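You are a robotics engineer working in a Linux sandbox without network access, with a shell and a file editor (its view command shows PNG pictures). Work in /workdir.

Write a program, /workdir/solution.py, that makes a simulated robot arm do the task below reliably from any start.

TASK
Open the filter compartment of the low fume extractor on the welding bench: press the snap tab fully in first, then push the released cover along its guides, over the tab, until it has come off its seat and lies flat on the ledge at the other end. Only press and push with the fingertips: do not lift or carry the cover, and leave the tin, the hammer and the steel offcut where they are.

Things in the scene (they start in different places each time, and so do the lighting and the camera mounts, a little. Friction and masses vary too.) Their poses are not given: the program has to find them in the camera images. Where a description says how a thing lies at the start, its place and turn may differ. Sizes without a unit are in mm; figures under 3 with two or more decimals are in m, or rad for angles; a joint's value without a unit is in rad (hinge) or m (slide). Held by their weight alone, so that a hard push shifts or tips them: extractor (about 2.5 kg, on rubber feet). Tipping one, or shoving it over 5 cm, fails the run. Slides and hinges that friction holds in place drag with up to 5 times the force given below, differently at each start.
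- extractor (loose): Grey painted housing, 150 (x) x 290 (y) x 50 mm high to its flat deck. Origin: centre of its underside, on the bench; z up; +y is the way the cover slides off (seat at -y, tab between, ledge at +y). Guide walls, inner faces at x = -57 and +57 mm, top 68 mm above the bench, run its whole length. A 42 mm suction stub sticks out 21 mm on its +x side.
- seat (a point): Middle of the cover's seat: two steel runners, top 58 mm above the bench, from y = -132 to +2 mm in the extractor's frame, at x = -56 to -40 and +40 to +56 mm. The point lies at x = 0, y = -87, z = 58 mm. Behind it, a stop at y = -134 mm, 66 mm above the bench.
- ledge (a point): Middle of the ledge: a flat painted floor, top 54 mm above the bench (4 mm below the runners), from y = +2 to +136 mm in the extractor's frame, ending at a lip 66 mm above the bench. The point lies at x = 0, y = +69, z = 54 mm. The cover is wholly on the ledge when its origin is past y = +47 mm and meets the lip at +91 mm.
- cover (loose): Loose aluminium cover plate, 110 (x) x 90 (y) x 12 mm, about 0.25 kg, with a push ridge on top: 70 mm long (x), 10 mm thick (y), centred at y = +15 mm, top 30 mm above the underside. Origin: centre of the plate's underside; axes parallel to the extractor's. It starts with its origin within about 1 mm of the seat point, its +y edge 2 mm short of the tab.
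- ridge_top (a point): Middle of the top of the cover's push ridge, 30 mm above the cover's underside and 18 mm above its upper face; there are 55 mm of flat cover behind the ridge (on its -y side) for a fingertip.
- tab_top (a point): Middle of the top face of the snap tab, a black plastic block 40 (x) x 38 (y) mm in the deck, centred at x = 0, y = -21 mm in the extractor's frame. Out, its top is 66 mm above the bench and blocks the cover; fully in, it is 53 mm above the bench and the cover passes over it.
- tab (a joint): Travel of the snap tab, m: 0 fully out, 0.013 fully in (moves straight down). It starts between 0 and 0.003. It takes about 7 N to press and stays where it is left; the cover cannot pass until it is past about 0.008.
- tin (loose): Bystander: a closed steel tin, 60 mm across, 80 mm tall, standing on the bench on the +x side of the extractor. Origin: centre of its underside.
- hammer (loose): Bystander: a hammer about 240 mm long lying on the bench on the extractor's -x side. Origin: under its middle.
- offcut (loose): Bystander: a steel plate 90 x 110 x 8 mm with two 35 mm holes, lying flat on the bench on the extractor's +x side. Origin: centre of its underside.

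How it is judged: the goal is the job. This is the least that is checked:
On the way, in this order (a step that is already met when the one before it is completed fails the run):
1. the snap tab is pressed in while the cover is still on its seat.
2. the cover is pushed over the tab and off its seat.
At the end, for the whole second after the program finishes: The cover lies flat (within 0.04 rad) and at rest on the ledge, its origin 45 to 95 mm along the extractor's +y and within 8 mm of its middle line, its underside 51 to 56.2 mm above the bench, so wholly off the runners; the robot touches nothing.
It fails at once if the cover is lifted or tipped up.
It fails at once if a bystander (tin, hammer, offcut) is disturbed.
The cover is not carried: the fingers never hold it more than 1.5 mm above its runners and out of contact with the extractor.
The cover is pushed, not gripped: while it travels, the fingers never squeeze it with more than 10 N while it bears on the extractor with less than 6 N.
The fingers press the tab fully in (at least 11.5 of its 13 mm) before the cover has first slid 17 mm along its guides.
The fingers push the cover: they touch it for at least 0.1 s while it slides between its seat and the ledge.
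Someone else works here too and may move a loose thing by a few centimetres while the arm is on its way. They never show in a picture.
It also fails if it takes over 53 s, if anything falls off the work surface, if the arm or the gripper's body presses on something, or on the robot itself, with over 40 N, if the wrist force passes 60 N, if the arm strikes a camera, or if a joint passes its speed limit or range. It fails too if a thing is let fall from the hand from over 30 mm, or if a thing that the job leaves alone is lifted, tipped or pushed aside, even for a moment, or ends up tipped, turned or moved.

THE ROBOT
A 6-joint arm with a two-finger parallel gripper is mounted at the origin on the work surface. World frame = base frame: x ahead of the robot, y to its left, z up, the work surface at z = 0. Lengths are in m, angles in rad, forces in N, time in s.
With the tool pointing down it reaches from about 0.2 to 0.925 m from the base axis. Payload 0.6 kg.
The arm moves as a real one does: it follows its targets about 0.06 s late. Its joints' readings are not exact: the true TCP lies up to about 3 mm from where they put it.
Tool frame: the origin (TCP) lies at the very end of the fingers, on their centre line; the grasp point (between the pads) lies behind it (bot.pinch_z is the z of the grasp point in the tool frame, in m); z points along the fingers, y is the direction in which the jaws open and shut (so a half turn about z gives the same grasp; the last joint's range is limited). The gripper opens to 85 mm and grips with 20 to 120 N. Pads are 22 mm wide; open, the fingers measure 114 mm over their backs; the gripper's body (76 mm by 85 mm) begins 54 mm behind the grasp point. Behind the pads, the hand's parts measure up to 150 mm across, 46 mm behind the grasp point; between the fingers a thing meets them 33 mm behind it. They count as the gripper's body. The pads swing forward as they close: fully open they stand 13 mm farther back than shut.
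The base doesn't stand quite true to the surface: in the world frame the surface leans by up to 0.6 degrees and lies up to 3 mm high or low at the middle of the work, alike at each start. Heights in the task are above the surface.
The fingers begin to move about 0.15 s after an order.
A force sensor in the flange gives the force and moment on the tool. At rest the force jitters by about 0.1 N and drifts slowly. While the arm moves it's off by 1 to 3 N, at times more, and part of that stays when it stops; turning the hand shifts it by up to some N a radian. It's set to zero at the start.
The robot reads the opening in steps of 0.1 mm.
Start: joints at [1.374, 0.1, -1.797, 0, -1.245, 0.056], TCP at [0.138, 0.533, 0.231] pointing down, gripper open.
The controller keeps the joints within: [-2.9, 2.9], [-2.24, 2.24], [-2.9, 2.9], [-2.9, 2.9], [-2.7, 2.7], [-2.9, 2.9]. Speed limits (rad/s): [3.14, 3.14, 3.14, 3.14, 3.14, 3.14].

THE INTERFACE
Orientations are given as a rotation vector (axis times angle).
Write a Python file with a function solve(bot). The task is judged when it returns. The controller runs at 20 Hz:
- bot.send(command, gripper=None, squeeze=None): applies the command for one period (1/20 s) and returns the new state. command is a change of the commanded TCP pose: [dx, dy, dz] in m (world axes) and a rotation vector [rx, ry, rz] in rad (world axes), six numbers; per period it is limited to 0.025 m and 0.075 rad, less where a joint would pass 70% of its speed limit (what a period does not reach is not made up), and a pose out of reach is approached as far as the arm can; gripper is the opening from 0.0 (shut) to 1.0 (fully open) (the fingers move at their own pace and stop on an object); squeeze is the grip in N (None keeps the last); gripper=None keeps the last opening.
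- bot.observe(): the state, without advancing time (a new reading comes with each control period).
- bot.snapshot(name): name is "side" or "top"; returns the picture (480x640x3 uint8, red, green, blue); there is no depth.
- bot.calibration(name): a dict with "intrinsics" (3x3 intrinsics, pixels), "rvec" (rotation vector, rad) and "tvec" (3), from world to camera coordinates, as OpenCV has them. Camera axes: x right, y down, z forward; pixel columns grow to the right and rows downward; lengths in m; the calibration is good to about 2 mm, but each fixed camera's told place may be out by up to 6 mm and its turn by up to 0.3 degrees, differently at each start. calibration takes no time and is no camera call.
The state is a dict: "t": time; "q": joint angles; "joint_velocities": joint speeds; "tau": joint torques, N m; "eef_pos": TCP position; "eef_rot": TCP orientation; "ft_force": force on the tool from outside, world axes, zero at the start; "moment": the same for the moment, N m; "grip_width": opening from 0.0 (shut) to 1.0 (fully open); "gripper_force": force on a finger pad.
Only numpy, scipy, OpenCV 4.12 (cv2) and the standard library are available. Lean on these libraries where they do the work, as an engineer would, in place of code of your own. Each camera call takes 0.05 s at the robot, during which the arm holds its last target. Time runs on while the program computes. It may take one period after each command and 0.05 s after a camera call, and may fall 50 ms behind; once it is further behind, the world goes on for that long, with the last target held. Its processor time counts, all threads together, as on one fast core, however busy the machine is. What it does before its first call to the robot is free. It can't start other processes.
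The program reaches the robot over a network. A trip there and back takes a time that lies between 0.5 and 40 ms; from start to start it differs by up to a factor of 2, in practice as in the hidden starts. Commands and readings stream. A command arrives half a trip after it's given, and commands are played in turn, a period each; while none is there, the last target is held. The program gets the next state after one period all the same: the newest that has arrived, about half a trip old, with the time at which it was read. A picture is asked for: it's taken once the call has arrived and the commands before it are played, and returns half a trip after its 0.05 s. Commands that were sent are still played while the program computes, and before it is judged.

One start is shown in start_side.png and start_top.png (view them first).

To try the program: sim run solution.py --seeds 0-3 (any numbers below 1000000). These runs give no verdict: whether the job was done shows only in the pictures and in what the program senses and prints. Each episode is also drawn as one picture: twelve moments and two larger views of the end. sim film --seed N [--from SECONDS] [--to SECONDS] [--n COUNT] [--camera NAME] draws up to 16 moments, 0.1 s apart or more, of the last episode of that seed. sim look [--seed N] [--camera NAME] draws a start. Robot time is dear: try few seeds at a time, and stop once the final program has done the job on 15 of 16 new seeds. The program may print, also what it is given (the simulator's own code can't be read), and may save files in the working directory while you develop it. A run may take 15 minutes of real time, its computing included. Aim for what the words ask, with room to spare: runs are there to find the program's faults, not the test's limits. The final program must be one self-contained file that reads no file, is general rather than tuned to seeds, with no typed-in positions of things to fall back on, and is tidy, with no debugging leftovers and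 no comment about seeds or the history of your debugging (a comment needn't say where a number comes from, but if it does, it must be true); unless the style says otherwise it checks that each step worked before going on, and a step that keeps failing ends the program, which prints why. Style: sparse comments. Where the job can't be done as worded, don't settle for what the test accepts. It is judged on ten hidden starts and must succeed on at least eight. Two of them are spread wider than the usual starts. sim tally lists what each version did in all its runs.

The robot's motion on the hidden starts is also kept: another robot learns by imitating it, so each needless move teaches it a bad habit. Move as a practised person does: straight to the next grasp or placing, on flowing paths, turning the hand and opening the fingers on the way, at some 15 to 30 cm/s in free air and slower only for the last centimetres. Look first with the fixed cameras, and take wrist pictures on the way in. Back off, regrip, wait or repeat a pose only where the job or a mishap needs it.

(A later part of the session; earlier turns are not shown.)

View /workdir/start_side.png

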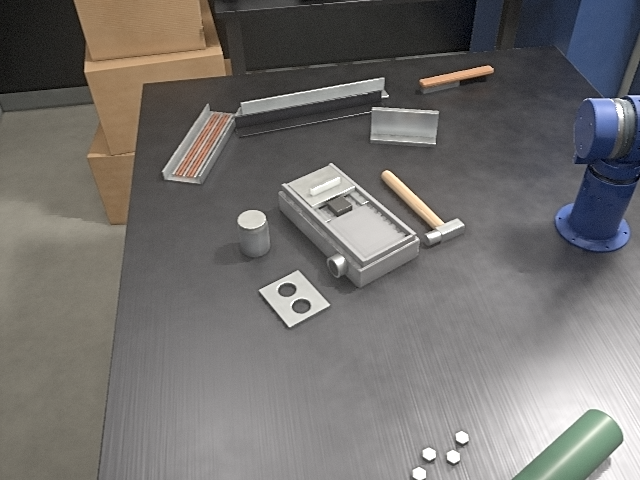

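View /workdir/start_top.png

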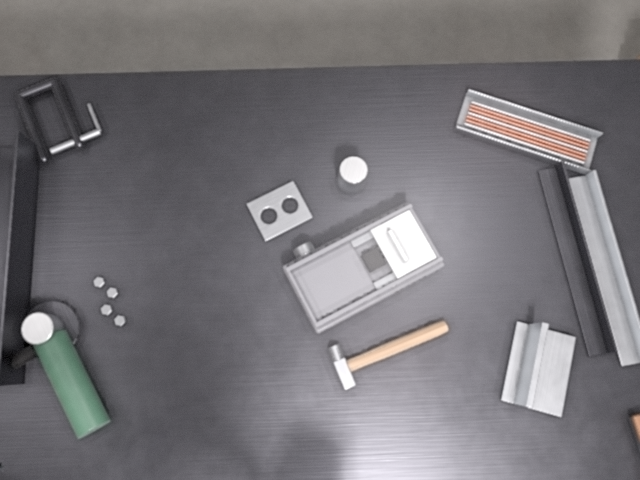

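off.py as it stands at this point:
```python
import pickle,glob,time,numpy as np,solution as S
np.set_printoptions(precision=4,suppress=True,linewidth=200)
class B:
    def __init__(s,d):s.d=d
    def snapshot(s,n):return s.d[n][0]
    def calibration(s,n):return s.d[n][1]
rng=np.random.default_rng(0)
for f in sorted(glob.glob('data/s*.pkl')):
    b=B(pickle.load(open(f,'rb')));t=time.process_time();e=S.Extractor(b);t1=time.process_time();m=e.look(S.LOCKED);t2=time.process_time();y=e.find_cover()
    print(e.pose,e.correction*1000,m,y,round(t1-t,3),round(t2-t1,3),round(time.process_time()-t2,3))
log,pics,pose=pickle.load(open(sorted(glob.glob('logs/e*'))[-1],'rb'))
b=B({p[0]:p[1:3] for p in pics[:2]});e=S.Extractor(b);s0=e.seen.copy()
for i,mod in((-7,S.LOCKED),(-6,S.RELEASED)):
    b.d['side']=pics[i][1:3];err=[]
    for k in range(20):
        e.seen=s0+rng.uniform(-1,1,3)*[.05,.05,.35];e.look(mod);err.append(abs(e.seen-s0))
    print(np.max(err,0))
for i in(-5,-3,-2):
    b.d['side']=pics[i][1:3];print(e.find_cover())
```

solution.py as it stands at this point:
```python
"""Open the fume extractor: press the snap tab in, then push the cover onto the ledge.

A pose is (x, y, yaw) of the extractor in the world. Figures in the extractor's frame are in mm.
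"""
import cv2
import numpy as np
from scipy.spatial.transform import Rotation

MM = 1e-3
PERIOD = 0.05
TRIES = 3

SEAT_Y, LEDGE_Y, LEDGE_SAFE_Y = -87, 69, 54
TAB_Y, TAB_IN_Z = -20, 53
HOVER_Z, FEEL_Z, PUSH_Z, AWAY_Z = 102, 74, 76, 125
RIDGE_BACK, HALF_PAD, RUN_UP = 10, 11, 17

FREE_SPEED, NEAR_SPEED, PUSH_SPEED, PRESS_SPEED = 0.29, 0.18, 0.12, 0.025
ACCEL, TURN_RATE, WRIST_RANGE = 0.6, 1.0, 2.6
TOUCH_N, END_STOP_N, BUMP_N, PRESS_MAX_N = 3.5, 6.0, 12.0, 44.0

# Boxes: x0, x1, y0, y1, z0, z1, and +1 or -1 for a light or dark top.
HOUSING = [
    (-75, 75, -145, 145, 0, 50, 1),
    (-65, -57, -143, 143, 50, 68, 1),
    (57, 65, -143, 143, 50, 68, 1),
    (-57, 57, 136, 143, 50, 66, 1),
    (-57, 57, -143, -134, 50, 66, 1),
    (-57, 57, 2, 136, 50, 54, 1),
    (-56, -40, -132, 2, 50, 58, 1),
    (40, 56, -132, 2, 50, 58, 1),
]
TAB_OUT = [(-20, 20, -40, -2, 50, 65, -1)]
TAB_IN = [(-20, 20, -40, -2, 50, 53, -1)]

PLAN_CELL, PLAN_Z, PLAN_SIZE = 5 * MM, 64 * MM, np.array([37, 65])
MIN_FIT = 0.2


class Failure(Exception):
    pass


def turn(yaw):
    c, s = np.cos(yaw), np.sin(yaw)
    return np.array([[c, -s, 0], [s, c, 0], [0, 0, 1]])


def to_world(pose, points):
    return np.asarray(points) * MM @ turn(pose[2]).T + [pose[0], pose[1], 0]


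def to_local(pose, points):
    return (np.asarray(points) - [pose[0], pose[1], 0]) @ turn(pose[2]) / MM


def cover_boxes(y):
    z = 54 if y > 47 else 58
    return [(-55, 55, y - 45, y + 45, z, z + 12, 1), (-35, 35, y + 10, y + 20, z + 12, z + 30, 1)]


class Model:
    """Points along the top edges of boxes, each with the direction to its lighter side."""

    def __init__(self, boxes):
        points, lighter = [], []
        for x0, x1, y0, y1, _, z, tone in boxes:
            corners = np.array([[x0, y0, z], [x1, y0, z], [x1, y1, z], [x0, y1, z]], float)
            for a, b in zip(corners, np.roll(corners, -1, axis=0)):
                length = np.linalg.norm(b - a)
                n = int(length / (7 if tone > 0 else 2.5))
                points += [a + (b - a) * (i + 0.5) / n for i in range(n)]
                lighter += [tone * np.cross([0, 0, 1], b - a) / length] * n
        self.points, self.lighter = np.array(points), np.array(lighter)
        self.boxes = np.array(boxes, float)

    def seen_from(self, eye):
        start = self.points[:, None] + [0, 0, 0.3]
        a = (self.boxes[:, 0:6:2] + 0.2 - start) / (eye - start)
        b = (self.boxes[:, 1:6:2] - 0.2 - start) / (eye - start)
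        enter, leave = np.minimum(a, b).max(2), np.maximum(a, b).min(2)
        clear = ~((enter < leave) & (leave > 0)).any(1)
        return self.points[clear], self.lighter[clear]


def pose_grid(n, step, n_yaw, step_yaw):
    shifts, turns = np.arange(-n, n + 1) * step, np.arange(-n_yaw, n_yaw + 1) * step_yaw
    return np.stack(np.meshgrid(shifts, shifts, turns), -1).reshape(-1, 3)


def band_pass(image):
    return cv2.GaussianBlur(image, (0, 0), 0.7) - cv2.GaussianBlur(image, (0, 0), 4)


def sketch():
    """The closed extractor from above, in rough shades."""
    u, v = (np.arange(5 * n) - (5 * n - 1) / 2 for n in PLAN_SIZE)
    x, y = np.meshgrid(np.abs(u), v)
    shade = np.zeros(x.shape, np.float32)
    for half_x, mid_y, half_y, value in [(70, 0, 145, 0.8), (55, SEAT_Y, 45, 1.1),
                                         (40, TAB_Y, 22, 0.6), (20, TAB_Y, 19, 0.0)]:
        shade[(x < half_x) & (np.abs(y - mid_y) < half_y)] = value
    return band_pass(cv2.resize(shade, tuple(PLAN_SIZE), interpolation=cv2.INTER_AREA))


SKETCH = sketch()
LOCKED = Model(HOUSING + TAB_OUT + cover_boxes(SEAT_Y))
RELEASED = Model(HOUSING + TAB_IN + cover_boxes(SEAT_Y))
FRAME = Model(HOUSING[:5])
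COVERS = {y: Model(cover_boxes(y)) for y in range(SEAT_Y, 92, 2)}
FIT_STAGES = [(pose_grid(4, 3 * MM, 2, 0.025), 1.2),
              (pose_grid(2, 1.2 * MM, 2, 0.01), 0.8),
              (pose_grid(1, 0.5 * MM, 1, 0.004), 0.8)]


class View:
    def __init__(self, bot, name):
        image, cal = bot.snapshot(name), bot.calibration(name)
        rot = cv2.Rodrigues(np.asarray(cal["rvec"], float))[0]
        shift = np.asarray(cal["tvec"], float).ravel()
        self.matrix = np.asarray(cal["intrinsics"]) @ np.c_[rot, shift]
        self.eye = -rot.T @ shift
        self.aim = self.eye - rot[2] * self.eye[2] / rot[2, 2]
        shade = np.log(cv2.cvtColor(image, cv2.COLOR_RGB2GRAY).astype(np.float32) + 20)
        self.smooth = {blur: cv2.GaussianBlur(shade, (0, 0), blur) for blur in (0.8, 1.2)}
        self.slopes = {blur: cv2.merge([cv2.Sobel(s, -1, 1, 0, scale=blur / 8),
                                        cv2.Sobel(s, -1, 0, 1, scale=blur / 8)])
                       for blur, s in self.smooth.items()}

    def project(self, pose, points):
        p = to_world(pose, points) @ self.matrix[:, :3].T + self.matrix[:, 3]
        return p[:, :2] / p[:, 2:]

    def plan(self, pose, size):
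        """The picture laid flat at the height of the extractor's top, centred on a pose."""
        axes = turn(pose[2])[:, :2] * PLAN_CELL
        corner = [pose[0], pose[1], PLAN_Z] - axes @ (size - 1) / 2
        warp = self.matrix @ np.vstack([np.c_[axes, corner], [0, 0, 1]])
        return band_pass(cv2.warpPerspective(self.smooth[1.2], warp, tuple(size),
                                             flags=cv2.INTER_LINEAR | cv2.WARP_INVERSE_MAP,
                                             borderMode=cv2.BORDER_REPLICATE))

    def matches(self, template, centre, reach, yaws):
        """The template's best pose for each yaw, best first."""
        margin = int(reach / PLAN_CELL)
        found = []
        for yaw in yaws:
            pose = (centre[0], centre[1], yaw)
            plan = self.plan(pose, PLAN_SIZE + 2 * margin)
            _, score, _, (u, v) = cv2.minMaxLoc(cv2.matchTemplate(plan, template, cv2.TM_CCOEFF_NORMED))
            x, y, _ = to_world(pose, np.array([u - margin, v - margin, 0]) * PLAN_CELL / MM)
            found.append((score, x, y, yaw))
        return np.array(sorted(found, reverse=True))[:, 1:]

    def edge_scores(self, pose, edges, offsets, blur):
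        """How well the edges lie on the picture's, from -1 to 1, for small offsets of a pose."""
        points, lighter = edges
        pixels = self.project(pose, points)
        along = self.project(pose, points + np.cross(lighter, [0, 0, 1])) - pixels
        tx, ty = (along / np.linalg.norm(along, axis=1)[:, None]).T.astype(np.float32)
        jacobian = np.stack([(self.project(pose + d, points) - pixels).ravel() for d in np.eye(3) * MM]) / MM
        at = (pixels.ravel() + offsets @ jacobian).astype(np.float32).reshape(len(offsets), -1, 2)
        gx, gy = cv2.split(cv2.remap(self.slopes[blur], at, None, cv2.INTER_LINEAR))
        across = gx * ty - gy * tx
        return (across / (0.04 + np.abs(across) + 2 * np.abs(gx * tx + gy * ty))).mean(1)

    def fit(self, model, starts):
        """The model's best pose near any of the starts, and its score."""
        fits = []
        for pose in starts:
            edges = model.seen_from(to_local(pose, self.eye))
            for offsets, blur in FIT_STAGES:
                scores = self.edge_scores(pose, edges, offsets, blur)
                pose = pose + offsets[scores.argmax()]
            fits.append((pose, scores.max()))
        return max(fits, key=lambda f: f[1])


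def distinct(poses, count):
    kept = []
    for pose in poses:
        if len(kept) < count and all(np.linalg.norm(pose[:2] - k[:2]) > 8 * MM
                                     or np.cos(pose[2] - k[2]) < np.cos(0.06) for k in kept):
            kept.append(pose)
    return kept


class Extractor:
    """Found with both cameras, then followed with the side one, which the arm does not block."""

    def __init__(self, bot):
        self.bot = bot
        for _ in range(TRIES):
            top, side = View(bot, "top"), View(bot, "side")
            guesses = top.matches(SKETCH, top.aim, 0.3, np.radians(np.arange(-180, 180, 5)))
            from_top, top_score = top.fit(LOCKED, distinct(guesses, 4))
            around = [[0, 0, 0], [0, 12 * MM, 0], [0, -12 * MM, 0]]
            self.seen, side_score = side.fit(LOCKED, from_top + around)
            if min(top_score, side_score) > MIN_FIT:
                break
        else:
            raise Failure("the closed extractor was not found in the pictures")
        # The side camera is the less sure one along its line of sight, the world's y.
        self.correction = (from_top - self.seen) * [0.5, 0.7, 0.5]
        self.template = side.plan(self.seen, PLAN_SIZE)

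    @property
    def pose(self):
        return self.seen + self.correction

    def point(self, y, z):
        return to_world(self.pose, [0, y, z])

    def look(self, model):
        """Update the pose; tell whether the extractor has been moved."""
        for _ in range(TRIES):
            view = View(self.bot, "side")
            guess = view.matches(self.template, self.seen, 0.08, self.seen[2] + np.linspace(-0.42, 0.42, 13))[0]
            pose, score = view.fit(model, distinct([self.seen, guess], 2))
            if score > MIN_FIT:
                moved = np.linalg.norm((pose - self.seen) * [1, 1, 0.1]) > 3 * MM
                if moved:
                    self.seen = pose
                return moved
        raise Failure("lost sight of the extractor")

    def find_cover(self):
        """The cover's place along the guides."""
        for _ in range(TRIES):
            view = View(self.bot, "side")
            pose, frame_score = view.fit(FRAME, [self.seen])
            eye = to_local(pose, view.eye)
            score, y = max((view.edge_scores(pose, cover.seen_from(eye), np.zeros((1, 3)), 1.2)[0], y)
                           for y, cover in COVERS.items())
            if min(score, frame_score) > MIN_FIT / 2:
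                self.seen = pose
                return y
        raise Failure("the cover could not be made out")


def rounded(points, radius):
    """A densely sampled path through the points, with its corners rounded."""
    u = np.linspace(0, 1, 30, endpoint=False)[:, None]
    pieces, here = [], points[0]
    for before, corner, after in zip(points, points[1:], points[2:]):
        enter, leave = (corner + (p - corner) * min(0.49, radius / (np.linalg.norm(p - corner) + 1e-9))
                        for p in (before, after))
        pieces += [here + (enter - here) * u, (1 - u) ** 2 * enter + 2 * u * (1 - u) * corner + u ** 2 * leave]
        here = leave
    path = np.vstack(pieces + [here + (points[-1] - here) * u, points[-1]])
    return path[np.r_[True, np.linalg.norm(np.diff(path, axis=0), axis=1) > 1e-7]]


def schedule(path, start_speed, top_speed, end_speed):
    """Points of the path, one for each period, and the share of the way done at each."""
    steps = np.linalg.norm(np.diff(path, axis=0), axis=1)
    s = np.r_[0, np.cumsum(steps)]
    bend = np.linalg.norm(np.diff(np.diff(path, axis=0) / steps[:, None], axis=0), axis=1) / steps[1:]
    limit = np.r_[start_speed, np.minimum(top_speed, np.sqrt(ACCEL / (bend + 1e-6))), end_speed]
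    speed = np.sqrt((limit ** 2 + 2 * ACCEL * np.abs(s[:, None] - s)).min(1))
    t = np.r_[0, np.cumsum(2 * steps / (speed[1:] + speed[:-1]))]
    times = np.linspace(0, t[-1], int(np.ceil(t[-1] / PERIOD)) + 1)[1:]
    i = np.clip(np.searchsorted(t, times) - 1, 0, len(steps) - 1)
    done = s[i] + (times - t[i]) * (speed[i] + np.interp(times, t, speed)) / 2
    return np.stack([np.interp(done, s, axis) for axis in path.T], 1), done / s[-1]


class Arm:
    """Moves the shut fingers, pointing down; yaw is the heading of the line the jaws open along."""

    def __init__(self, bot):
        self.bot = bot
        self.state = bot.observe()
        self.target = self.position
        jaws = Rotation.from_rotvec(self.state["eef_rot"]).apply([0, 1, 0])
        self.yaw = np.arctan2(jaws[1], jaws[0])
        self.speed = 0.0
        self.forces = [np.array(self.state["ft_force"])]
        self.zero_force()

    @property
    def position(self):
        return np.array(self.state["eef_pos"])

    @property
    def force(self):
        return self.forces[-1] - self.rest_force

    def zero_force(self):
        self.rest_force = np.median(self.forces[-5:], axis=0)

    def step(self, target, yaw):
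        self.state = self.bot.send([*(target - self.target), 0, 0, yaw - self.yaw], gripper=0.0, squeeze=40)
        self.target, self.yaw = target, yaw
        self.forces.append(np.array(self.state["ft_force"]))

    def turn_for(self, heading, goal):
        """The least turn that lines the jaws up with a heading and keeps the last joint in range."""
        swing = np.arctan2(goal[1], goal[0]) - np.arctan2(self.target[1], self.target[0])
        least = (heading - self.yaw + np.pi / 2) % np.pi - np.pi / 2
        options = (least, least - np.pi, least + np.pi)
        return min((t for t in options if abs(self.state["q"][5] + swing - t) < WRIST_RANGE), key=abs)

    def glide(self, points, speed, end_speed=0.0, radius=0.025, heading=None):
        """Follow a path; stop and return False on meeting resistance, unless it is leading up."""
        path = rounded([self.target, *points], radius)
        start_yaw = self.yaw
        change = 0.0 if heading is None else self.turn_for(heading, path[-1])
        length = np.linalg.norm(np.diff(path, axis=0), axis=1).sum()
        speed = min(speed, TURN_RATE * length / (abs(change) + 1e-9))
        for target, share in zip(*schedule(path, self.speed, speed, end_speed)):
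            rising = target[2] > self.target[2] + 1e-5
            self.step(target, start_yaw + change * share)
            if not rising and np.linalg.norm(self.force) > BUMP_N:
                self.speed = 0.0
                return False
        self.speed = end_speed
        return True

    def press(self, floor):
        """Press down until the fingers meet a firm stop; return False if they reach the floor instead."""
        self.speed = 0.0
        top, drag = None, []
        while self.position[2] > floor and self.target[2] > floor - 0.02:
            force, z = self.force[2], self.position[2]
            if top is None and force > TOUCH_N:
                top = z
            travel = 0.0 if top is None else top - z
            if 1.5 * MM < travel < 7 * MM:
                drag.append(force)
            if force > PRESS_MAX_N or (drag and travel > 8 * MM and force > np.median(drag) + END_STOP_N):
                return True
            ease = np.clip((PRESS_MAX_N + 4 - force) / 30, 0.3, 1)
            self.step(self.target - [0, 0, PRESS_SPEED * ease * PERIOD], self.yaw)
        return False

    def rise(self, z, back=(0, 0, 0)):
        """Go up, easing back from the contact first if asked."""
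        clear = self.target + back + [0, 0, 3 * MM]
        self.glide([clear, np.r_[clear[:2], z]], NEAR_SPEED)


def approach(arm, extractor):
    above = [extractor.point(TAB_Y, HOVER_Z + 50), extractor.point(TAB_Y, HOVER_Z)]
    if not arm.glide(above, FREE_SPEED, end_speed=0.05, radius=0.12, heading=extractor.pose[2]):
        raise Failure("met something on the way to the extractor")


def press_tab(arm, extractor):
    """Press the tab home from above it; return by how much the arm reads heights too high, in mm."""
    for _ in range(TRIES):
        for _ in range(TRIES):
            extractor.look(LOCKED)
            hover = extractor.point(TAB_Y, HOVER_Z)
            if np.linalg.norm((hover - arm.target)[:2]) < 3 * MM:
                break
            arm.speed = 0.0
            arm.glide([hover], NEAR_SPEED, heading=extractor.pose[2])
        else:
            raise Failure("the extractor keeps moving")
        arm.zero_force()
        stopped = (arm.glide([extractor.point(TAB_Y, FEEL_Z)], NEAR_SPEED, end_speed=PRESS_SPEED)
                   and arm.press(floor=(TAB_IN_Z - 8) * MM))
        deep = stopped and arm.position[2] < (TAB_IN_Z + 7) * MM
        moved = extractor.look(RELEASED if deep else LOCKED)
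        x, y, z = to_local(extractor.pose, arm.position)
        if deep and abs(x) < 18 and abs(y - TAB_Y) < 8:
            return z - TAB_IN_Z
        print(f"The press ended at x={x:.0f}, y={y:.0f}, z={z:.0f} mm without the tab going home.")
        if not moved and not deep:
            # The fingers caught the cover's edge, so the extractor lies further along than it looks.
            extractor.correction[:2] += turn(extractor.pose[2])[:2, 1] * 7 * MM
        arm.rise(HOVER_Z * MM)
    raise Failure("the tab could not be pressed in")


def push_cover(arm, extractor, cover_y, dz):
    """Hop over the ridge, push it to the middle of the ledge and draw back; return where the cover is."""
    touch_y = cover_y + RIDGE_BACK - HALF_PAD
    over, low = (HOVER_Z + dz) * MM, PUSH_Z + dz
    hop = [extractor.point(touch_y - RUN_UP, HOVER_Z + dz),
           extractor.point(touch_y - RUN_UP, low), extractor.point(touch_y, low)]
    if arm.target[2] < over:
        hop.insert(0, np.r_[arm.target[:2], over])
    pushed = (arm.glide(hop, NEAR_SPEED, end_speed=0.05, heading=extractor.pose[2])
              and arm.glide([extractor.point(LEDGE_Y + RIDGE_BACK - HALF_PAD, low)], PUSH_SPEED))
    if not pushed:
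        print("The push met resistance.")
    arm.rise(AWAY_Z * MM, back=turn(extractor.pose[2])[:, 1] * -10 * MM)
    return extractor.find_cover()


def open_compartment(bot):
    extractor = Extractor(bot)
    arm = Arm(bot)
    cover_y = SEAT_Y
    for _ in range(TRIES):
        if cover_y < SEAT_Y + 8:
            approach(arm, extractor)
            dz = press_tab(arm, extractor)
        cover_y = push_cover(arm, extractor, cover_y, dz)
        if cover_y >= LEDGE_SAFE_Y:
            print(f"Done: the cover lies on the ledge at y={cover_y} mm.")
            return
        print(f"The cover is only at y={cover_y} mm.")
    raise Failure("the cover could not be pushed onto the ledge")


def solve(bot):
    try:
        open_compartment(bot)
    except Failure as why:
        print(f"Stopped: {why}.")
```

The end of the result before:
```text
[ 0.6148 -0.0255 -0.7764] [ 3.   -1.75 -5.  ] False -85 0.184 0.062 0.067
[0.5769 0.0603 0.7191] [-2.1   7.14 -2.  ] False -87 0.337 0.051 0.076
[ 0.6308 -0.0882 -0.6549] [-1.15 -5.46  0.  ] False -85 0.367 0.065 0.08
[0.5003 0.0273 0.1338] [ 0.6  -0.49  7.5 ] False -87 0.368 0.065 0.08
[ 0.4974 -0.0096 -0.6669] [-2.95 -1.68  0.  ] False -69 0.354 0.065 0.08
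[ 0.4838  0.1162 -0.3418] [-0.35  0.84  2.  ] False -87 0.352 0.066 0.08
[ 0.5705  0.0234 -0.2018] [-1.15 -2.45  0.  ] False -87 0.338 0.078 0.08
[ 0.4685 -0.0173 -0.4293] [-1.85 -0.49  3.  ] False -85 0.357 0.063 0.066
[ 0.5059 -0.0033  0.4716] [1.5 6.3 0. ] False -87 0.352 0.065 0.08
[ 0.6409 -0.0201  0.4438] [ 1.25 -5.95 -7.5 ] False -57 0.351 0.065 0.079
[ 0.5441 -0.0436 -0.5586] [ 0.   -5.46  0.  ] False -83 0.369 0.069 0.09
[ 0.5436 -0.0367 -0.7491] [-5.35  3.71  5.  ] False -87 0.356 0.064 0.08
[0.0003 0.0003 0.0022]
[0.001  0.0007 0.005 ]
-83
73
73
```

```bash
cd /workdir; python - <<'E'
s=open('solution.py').read()
a=s.index('    def find_cover');b=s.index('def rounded')
s=s[:a]+'''    def find_cover(self):
        """The cover's place along the guides."""
        for _ in range(TRIES):
            view = View(self.bot, "side")
            model = Model(HOUSING + TAB_IN + cover_boxes(view.cover_place(self.seen)))
            pose, score = view.fit(model, [self.seen])
            if score > MIN_FIT:
                self.seen = pose
                return view.cover_place(pose)
        raise Failure("the cover could not be made out")


'''+s[b:]
s=s.replace('''        return max(fits, key=lambda f: f[1])
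''','''        return max(fits, key=lambda f: f[1])

    def cover_place(self, pose):
        eye = to_local(pose, self.eye)
        return max(COVERS, key=lambda y: self.edge_scores(pose, COVERS[y].seen_from(eye), np.zeros((1, 3)), 1.2)[0])
''')
s=s.replace('FRAME = Model(HOUSING[:5])\n','')
s=s.replace('range(SEAT_Y, 92, 2)','range(SEAT_Y, 94, 3)')
s=s.replace('MM = 1e-3\n','cv2.setNumThreads(1)\n\nMM = 1e-3\n',1)
s=s.replace('''            for a, b in zip(corners, np.roll(corners, -1, axis=0)):
                length = np.linalg.norm(b - a)
                n = int(length / (7 if tone > 0 else 2.5))
                points += [a + (b - a) * (i + 0.5) / n for i in range(n)]
                lighter += [tone * np.cross([0, 0, 1], b - a) / length] * n
        self.points, self.lighter = np.array(points), np.array(lighter)''','''            for a, b in zip(corners, np.roll(corners, -1, axis=0)):
                length = np.linalg.norm(b - a)
                n = int(length / (7 if tone > 0 else 2.5))
                points.append(a + np.outer(np.arange(n) + 0.5, b - a) / n)
                tangents.append(np.tile(tone * (b - a) / length, (n, 1)))
        self.points, self.tangents = np.vstack(points), np.vstack(tangents)''')
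s=s.replace('points, lighter = [], []','points, tangents = [], []').replace('self.lighter[clear]','self.tangents[clear]').replace('points, lighter = edges','points, tangents = edges').replace('np.cross(lighter, [0, 0, 1])','tangents')
s=s.replace('each with the direction to its lighter side','each with a tangent that has the lighter side on its left')
s=s.replace("at = (pixels.ravel() + offsets @ jacobian).astype(np.float32).reshape(len(offsets), -1, 2)","at = cv2.gemm(np.c_[offsets, np.ones(len(offsets))].astype(np.float32),\n                      np.vstack([jacobian, pixels.ravel()]).astype(np.float32), 1, None, 0)")
s=s.replace("cv2.remap(self.slopes[blur], at, None","cv2.remap(self.slopes[blur], at.reshape(len(offsets), -1, 2), None")
open('solution.py','w').write(s)
E
cat >> off.py <<'E'
import matplotlib
E
sed -i '$d' off.py; cat >> off.py <<'E'
for i in(-5,-2):
    b.d['side']=pics[i][1:3];v=S.View(b,'side');eye=S.to_local(e.seen,v.eye)
    print([(y,round(float(v.edge_scores(e.seen,c.seen_from(eye),np.zeros((1,3)),1.2)[0]),2)) for y,c in S.COVERS.items()])
E
python off.py
```

```text
[ 0.6146 -0.026  -0.7744] [ 3.   -1.75 -5.  ] False -84 0.201 0.014 0.025
[0.5769 0.0608 0.7191] [-2.1   7.14 -2.  ] False -87 0.079 0.015 0.025
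[ 0.6303 -0.0892 -0.6509] [-1.15 -5.46  0.  ] False -84 0.081 0.014 0.024
[0.5008 0.0268 0.1338] [ 0.6  -0.49  7.5 ] False -87 0.082 0.016 0.025
[ 0.5064  0.0019 -0.6669] [-2.95 -1.68  0.  ] False -84 0.081 0.015 0.026
[ 0.4838  0.1162 -0.3378] [-0.35  0.84  2.  ] False -87 0.084 0.016 0.026
[ 0.57    0.0228 -0.1958] [-1.15 -2.45  0.  ] False -84 0.082 0.016 0.026
[ 0.4685 -0.0173 -0.4293] [-1.85 -0.49  3.  ] False -87 0.079 0.016 0.026
[ 0.5054 -0.0035  0.4716] [1.5 6.3 0. ] False -87 0.08 0.015 0.025
[ 0.6469 -0.0326  0.4478] [ 1.25 -5.95 -7.5 ] False -81 0.081 0.015 0.025
[ 0.5441 -0.0436 -0.5586] [ 0.   -5.46  0.  ] False -84 0.081 0.016 0.026
[ 0.5435 -0.0368 -0.7531] [-5.35  3.71  5.  ] False -87 0.086 0.015 0.025
[0.0003 0.0003 0.0022]
[0.001  0.0007 0.005 ]
-84
72
72
[(-87, 0.32), (-84, 0.36), (-81, 0.32), (-78, 0.24), (-75, 0.05), (-72, -0.06), (-69, -0.1), (-66, -0.07), (-63, -0.09), (-60, -0.06), (-57, -0.03), (-54, 0.0), (-51, 0.08), (-48, 0.13), (-45, 0.15), (-42, 0.1), (-39, 0.05), (-36, -0.08), (-33, -0.29), (-30, -0.37), (-27, -0.31), (-24, -0.12), (-21, -0.0), (-18, -0.01), (-15, -0.07), (-12, -0.07), (-9, -0.05), (-6, -0.06), (-3, -0.14), (0, -0.19), (3, -0.23), (6, -0.29), (9, -0.35), (12, -0.34), (15, -0.13), (18, 0.02), (21, 0.02), (24, -0.07), (27, -0.1), (30, -0.1), (33, -0.09), (36, -0.1), (39, -0.1), (42, -0.11), (45, -0.11), (48, -0.18), (51, -0.13), (54, -0.08), (57, -0.04), (60, -0.05), (63, -0.1), (66, -0.13), (69, -0.14), (72, -0.15), (75, -0.14), (78, -0.13), (81, -0.1), (84, -0.1), (87, -0.18), (90, -0.13), (93, -0.0)]
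[(-87, 0.02), (-84, -0.17), (-81, -0.08), (-78, -0.06), (-75, -0.01), (-72, -0.03), (-69, 0.06), (-66, 0.16), (-63, 0.1), (-60, 0.0), (-57, 0.0), (-54, 0.01), (-51, 0.01), (-48, 0.08), (-45, 0.01), (-42, 0.05), (-39, 0.15), (-36, 0.1), (-33, -0.09), (-30, -0.13), (-27, -0.09), (-24, 0.01), (-21, 0.11), (-18, -0.1), (-15, -0.16), (-12, -0.04), (-9, 0.0), (-6, 0.0), (-3, 0.06), (0, 0.03), (3, -0.0), (6, -0.03), (9, -0.16), (12, -0.15), (15, 0.04), (18, 0.2), (21, 0.11), (24, -0.01), (27, -0.12), (30, -0.07), (33, 0.04), (36, 0.09), (39, 0.1), (42, 0.07), (45, 0.06), (48, 0.01), (51, 0.06), (54, 0.14), (57, 0.17), (60, 0.12), (63, -0.0), (66, 0.06), (69, 0.23), (72, 0.35), (75, 0.35), (78, 0.15), (81, 0.04), (84, -0.01), (87, -0.11), (90, -0.08), (93, 0.12)]
```

```bash
cd /workdir; cat > wrap.txt <<'E'

import pickle as _p, time as _t
_solve = solve
class _Bot:
    def __init__(s,b): s.b=b; s.log=[]; s.pics=[]
    def send(s,c,**k):
        st=s.b.send(c,**k); s.log.append((np.array(c),st)); return st
    def snapshot(s,n):
        im=s.b.snapshot(n); s.pics.append((n,im,s.b.calibration(n),s.b.observe())); return im
    def __getattr__(s,a): return getattr(s.b,a)
_look=Extractor.look
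def _l(self,m):
    a=self.seen.copy(); r=_look(self,m); print('look',round(self.bot.observe()['t'],2),self.pose.round(3),((self.seen-a)*1000).round(1)); return r
Extractor.look=_l
_fit=View.fit
_sc=[]
def _f(self,*a):
    r=_fit(self,*a); _sc.append(round(float(r[1]),2)); return r
View.fit=_f
_press=Arm.press
def _pr(self,floor):
    n=len(self.bot.log); r=_press(self,floor)
    print(' '.join(f"{s['eef_pos'][2]*1000:.1f}:{s['ft_force'][2]-self.rest_force[2]:.0f}" for c,s in self.bot.log[n:])); return r
Arm.press=_pr
def solve(bot):
    b=_Bot(bot)
    try: _solve(b)
    finally:
        print('scores',_sc); _p.dump((b.log,b.pics),open(f'/workdir/logs/r{_t.time_ns()}.pkl','wb'))
E
cat solution.py wrap.txt > dev.py; sim run dev.py --seeds 1-4
```

```text
seed 1: ran (9.94 s, 0.11 s of it while the program computed)
  peaks (forces smoothed over 0.04 s; joint_speed as a share of its limit): {'wrist_N': 31.87, 'joint_speed': 0.31}
  printed:
    look 3.4 [0.577 0.06  0.719] [0. 0. 0.]
    74.0:-1 72.2:-1 71.5:0 70.9:-0 70.0:-0 68.9:-0 67.7:-1 66.4:0 65.1:-0 64.5:11 64.1:12 63.4:12 62.3:12 61.0:12 59.8:13 58.5:12 57.2:12 56.0:13 54.7:12 53.9:24
    look 4.84 [0.577 0.06  0.719] [0. 0. 0.]
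    Done: the cover lies on the ledge at y=78 mm.
    scores [0.41, 0.44, 0.41, 0.48, 0.51]
seed 2: ran (10.44 s, 0.12 s of it while the program computed)
  peaks (forces smoothed over 0.04 s; joint_speed as a share of its limit): {'wrist_N': 28.86, 'joint_speed': 0.21}
  printed:
    look 3.86 [ 0.63  -0.09  -0.651] [0. 0. 0.]
    73.9:-1 72.2:-1 71.4:-0 70.8:0 70.0:1 69.0:0 67.7:0 66.4:0 65.1:0 64.5:11 64.2:11 63.5:11 62.5:11 61.2:11 60.0:11 58.7:11 57.4:11 56.2:11 54.9:12 53.7:12 52.6:21
    look 5.34 [ 0.63  -0.09  -0.651] [0. 0. 0.]
    Done: the cover lies on the ledge at y=78 mm.
    scores [0.51, 0.38, 0.34, 0.39, 0.37]
seed 3: ran (9.77 s, 0.12 s of it while the program computed)
  peaks (forces smoothed over 0.04 s; joint_speed as a share of its limit): {'wrist_N': 38.41, 'joint_speed': 0.26}
  printed:
    look 3.27 [0.501 0.027 0.134] [0. 0. 0.]
    73.4:-1 72.1:-1 71.4:-0 70.6:0 69.7:-0 68.5:-0 67.2:-0 66.6:11 66.0:12 65.1:12 64.0:12 62.7:12 61.4:12 60.2:12 58.9:12 57.7:12 56.4:13 55.1:12 53.9:16 53.7:31
    look 4.69 [0.501 0.027 0.134] [0. 0. 0.]
    Done: the cover lies on the ledge at y=69 mm.
    scores [0.42, 0.44, 0.37, 0.4, 0.39]
seed 4: ran (9.93 s, 0.12 s of it while the program computed)
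  peaks (forces smoothed over 0.04 s; joint_speed as a share of its limit): {'wrist_N': 39.49, 'joint_speed': 0.22}
  printed:
    look 3.38 [ 0.506  0.002 -0.667] [0. 0. 0.]
    74.5:-0 72.6:0 71.7:-0 71.0:-0 70.2:0 69.1:-1 67.9:-0 66.6:0 65.2:0 64.4:12 63.8:11 63.0:12 61.9:12 60.6:12 59.4:12 58.1:12 56.9:12 55.6:12 54.4:12 53.6:30
    look 4.83 [ 0.506  0.002 -0.667] [0. 0. 0.]
    Done: the cover lies on the ledge at y=72 mm.
    scores [0.44, 0.41, 0.36, 0.39, 0.4]
seed 1 drawn, picture: /workdir/pics/film_17_1.png
seed 2 drawn, picture: /workdir/pics/film_17_2.png
seed 3 drawn, picture: /workdir/pics/film_17_3.png
seed 4 drawn, picture: /workdir/pics/film_17_4.png
4 run
```

View /workdir/pics/film_17_1.png

```bash
cd /workdir; cat > show.py <<'E'
import pickle,glob,numpy as np,cv2,sys
np.set_printoptions(precision=1,suppress=True,linewidth=200)
fs=sorted(glob.glob('logs/r*'))[-int(sys.argv[1]):]
rows=[]
for f in fs:
    log,pics=pickle.load(open(f,'rb'))
    row=[]
    for p in [pics[1]]+pics[-3:]:
        row.append(cv2.resize(p[1][140:380,180:440,::-1],None,fx=1.8,fy=1.8,interpolation=cv2.INTER_CUBIC))
    rows.append(np.hstack(row))
cv2.imwrite('/tmp/o.png',np.vstack(rows))
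if len(sys.argv)>2:
    log,pics=pickle.load(open(fs[0],'rb'))
    for (c,s),(_,s0) in zip(log[1:],log):
        if s['t']>3: print(round(s['t'],2),s['eef_pos']*1000,round(np.linalg.norm(c[:3])*20,3),round(np.linalg.norm(s['eef_pos']-s0['eef_pos'])/(s['t']-s0['t']),3),s['ft_force'],round(s['gripper_force'],1))
E
python show.py 4 v
```

View /tmp/o.png

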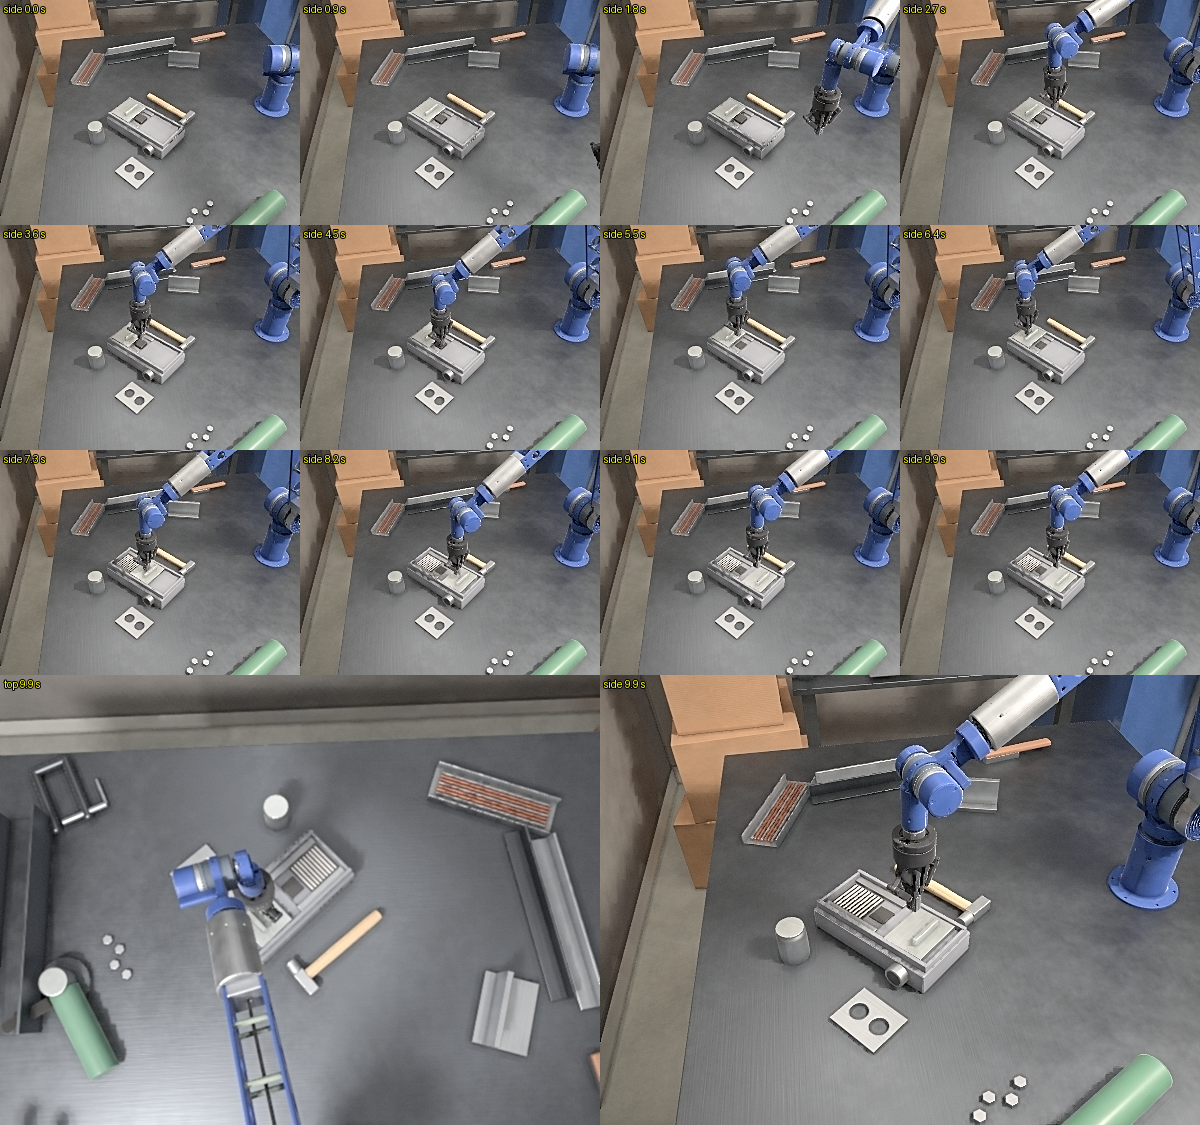

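```text
3.05 [503.9   6.2 124.9] 0.125 0.082 [-1.1 -0.4  0.4] 0.0
3.1 [504.1   6.4 119.5] 0.123 0.107 [-1.9 -0.7 -0. ] 0.0
3.15 [503.9   6.7 113.2] 0.094 0.128 [-1.2  0.5 -0.3] 0.0
3.2 [503.3   6.8 107.1] 0.064 0.122 [-0.4  0.1 -1. ] 0.0
3.32 [502.2   6.9 100.5] 0.06 0.058 [-1.4 -0.2 -0.6] 0.0
3.37 [503.    7.1  99.8] 0.086 0.02 [-1.5 -0.2 -0.6] 0.0
3.42 [504.2   7.2  97.3] 0.112 0.056 [-1.1 -0.   0.4] 0.0
3.47 [504.7   7.3  92.6] 0.115 0.094 [-0.6  0.3 -0.1] 0.0
3.52 [504.3   7.2  86.5] 0.089 0.122 [-0.9  0.5 -0.3] 0.0
3.57 [503.6   7.2  80.6] 0.063 0.119 [-1.7  0.7 -0.5] 0.0
3.62 [502.8   7.1  76.1] 0.036 0.091 [-1.1 -0.1 -2. ] 0.0
3.67 [502.5   7.1  73.4] 0.025 0.055 [-1.5 -0.2 -1.1] 0.0
3.72 [502.7   7.1  72.1] 0.025 0.026 [-1.5 -0.1 -0.8] 0.0
3.77 [503.1   7.2  71.4] 0.025 0.017 [-0.5  0.6 -0.5] 0.0
3.82 [503.5   7.2  70.6] 0.025 0.017 [-0.5  0.5  0. ] 0.0
3.87 [503.7   7.2  69.7] 0.025 0.02 [-1.5  0.6 -0.6] 0.0
3.92 [503.8   7.2  68.5] 0.025 0.023 [-0.7  0.8 -0.4] 0.0
3.97 [503.7   7.2  67.2] 0.025 0.025 [-0.8  1.  -0.4] 0.0
4.02 [503.7   7.2  66.6] 0.025 0.013 [-2.7  0.9 10.6] 5.9
4.07 [503.8   7.2  66. ] 0.025 0.011 [-5.2  0.5 11.5] 5.9
4.12 [503.8   7.2  65.1] 0.025 0.018 [-5.9  0.5 12.2] 6.0
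4.17 [503.8   7.2  64. ] 0.025 0.023 [-5.7  1.  11.9] 6.0
4.22 [503.8   7.2  62.7] 0.025 0.025 [-5.2  1.2 11.9] 6.0
4.27 [503.8   7.2  61.4] 0.025 0.025 [-5.2  1.6 11.5] 6.0
4.32 [503.8   7.2  60.2] 0.025 0.025 [-6.1  1.5 11.5] 6.0
4.37 [503.8   7.2  58.9] 0.025 0.025 [-6.4  1.1 12.1] 6.0
4.42 [503.8   7.2  57.7] 0.025 0.025 [-6.6  2.  11.9] 6.0
4.47 [503.8   7.2  56.4] 0.025 0.025 [-6.4  2.2 12.2] 6.0
4.52 [503.8   7.2  55.1] 0.025 0.025 [-6.6  2.3 11.8] 6.0
4.57 [503.8   7.3  53.9] 0.025 0.025 [-6.5  2.6 15.4] 8.5
4.62 [503.9   7.3  53.7] 0.025 0.005 [-11.8   1.9  31.2] 15.7
4.74 [504.    7.3  53.6] 0.015 0.001 [-15.    2.   35.9] 18.0
4.79 [504.    7.3  53.7] 0.044 0.002 [-12.9   2.2  28.9] 14.6
4.84 [503.8   7.3  53.9] 0.074 0.005 [-7.1  2.5  8.9] 4.7
4.89 [503.9   7.2  54.8] 0.104 0.018 [-1.   1.3 -1.4] 0.0
4.94 [502.9   7.2  57.6] 0.133 0.061 [-1.6  0.2 -2.5] 0.0
4.99 [501.6   7.1  62.9] 0.163 0.109 [-1.8 -0.  -2.5] 0.0
5.04 [501.5   7.1  70.5] 0.157 0.151 [-0.4  0.1 -1.9] 0.0
5.09 [502.1   7.   79.1] 0.128 0.172 [-1.  -0.5 -0.7] 0.0
5.14 [503.    6.2  86.9] 0.109 0.159 [-0.8  0.8 -0.2] 0.0
5.19 [504.    4.2  93.1] 0.103 0.131 [-1.   1.2  0.6] 0.0
5.24 [504.7   1.   97.5] 0.11 0.11 [-0.5  0.5  0.3] 0.0
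5.29 [505.2  -3.4 100.5] 0.13 0.107 [-0.2  0.9 -1.1] 0.0
5.34 [505.9  -9.2 102.2] 0.159 0.122 [-1.2  1.  -0.8] 0.0
5.39 [506.8 -16.6 103.2] 0.178 0.15 [-0.7  1.   0.1] 0.0
5.44 [508.  -25.2 103.4] 0.179 0.174 [-0.3  0.6  0.3] 0.0
5.49 [509.1 -34.4 103.2] 0.179 0.184 [-0.3 -0.1 -1.7] 0.0
5.54 [510.1 -43.5 103. ] 0.178 0.185 [-0.   0.3 -2. ] 0.0
5.59 [511.2 -52.6 102.9] 0.156 0.182 [-0.5  0.1 -1.2] 0.0
5.64 [512.3 -60.9 102.5] 0.127 0.169 [-0.5 -0.8 -0.2] 0.0
5.69 [513.3 -67.9 101.4] 0.097 0.143 [-0.9 -0.2  0.2] 0.0
5.74 [514.1 -73.1  99.4] 0.077 0.112 [-0.9 -0.   0.4] 0.0
5.79 [514.6 -76.3  96.6] 0.066 0.086 [-0.6 -0.4 -1.1] 0.0
5.84 [515.1 -77.9  93.5] 0.038 0.068 [-1.5 -0.9 -0.9] 0.0
5.89 [515.1 -78.1  90.9] 0.028 0.054 [-1.2  1.1 -1.1] 0.0
5.94 [514.8 -78.   88.9] 0.057 0.039 [-0.7  0.4 -0.9] 0.0
5.99 [514.9 -77.8  87. ] 0.084 0.039 [-1.5  0.4  0. ] 0.0
6.04 [515.2 -77.   84. ] 0.072 0.063 [-1.1 -0.4  0.3] 0.0
6.09 [515.  -75.5  80.3] 0.062 0.08 [-0.6 -0.3 -0.7] 0.0
6.14 [514.  -73.   77.3] 0.074 0.078 [-0.8 -1.  -1.1] 0.0
6.19 [513.1 -69.7  75.9] 0.09 0.076 [-0.2 -0.8 -0.3] 0.0
6.24 [512.4 -65.4  75.4] 0.065 0.087 [-1.6  0.1  0.2] 0.0
6.29 [512.1 -61.4  75.6] 0.064 0.081 [-0.5  0.  -0.5] 0.0
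6.34 [511.9 -57.9  76. ] 0.093 0.071 [-0.9 -0.4 -1.4] 0.0
6.39 [511.6 -54.   76.3] 0.116 0.077 [-0.9 -1.  -1.5] 0.3
6.44 [511.  -48.9  76.5] 0.119 0.103 [-0.6 -0.8 -1.5] 0.3
6.49 [510.2 -43.1  76.5] 0.119 0.118 [-0.9 -1.  -1.3] 0.3
6.54 [509.3 -37.   76.6] 0.119 0.122 [-1.  -0.6 -1.3] 0.3
6.59 [508.5 -31.   76.6] 0.119 0.122 [-0.1 -0.3 -0.2] 0.2
6.64 [507.7 -25.   76.7] 0.119 0.121 [-0.8  0.1 -1. ] 0.2
6.69 [506.9 -19.1  76.7] 0.119 0.12 [-1.1  0.3 -1.4] 0.3
6.74 [506.2 -13.2  76.8] 0.119 0.119 [-0.6 -0.6 -0.9] 0.3
6.79 [505.4  -7.3  76.8] 0.119 0.118 [-0.7 -0.3 -1.7] 0.3
6.84 [504.7  -1.4  76.9] 0.119 0.118 [-1.2 -0.3 -1.7] 0.3
6.89 [504.    4.4  76.9] 0.119 0.118 [-0.4 -0.8 -1.5] 0.3
6.94 [503.2  10.3  76.9] 0.119 0.118 [-0.9 -1.  -0.2] 0.4
6.99 [502.4  16.1  77. ] 0.119 0.118 [ 0.4 -1.4 -0.6] 0.4
7.04 [501.6  22.   77. ] 0.119 0.118 [-0.5 -2.2 -0.5] 0.3
7.09 [500.8  27.9  76.9] 0.119 0.119 [ 0.3 -0.8 -1. ] 0.2
7.14 [499.8  33.8  76.7] 0.119 0.12 [-0.2 -0.8 -1.9] 1.2
7.19 [498.9  39.7  76.6] 0.119 0.12 [-0.6 -0.5 -1.1] 0.0
7.24 [498.1  45.6  76.6] 0.119 0.119 [ 0.2 -0.8 -1.8] 0.3
7.29 [497.3  51.5  76.6] 0.119 0.119 [-1.4 -1.3 -1.6] 0.2
7.34 [496.5  57.4  76.6] 0.119 0.119 [-0.7 -1.2 -0.8] 0.2
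7.39 [495.8  63.2  76.6] 0.119 0.119 [-1.4 -0.6 -1.7] 0.2
7.44 [495.   69.1  76.6] 0.119 0.119 [-1.4 -0.8 -1.5] 0.2
7.49 [494.1  75.   76.6] 0.117 0.119 [-0.1 -1.3 -1. ] 0.2
7.54 [493.2  80.7  76.6] 0.102 0.117 [-0.3  0.1 -1.1] 0.0
7.59 [492.4  86.1  76.7] 0.074 0.109 [-0.9 -0.6 -0.6] 0.0
7.64 [491.7  90.5  76.8] 0.044 0.088 [-1.1 -0.  -1.4] 0.2
7.69 [491.4  93.3  76.9] 0.015 0.058 [-1.1  0.1 -1.2] 0.2
7.74 [491.4  94.7  76.9] 0.013 0.027 [-1.  -0.2 -1.3] 0.2
7.79 [491.5  94.7  77.1] 0.04 0.004 [-1.2  0.5 -1.1] 0.0
7.84 [491.7  93.4  77.2] 0.053 0.026 [-1.1  0.  -0.9] 0.0
7.89 [491.9  91.   77.5] 0.043 0.049 [-1.2 -0.3 -0.6] 0.0
7.94 [492.   88.6  78.4] 0.068 0.052 [-0.9  0.2 -0.8] 0.0
7.99 [492.1  86.6  80.5] 0.095 0.057 [-1.9  0.4 -1.6] 0.0
8.04 [492.   85.2  84.4] 0.122 0.083 [-0.9 -0.  -1.5] 0.0
8.09 [492.2  84.3  90.1] 0.149 0.115 [-0.6 -0.1 -1.6] 0.0
8.14 [492.4  83.9  97.4] 0.147 0.146 [-1.1 -0.  -1.8] 0.0
8.19 [492.9  83.9 105.4] 0.121 0.162 [-1.3 -1.2 -1.1] 0.0
8.24 [493.5  84.1 112.9] 0.094 0.151 [-1.1  0.1 -0.5] 0.0
8.29 [494.   84.2 118.9] 0.067 0.119 [-1.1  0.3  0.3] 0.0
8.34 [494.1  84.2 122.9] 0.04 0.081 [-1.  -0.7 -0. ] 0.0
8.39 [494.   84.2 125.2] 0.013 0.047 [-1.1 -0.8 -0.2] 0.0
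```

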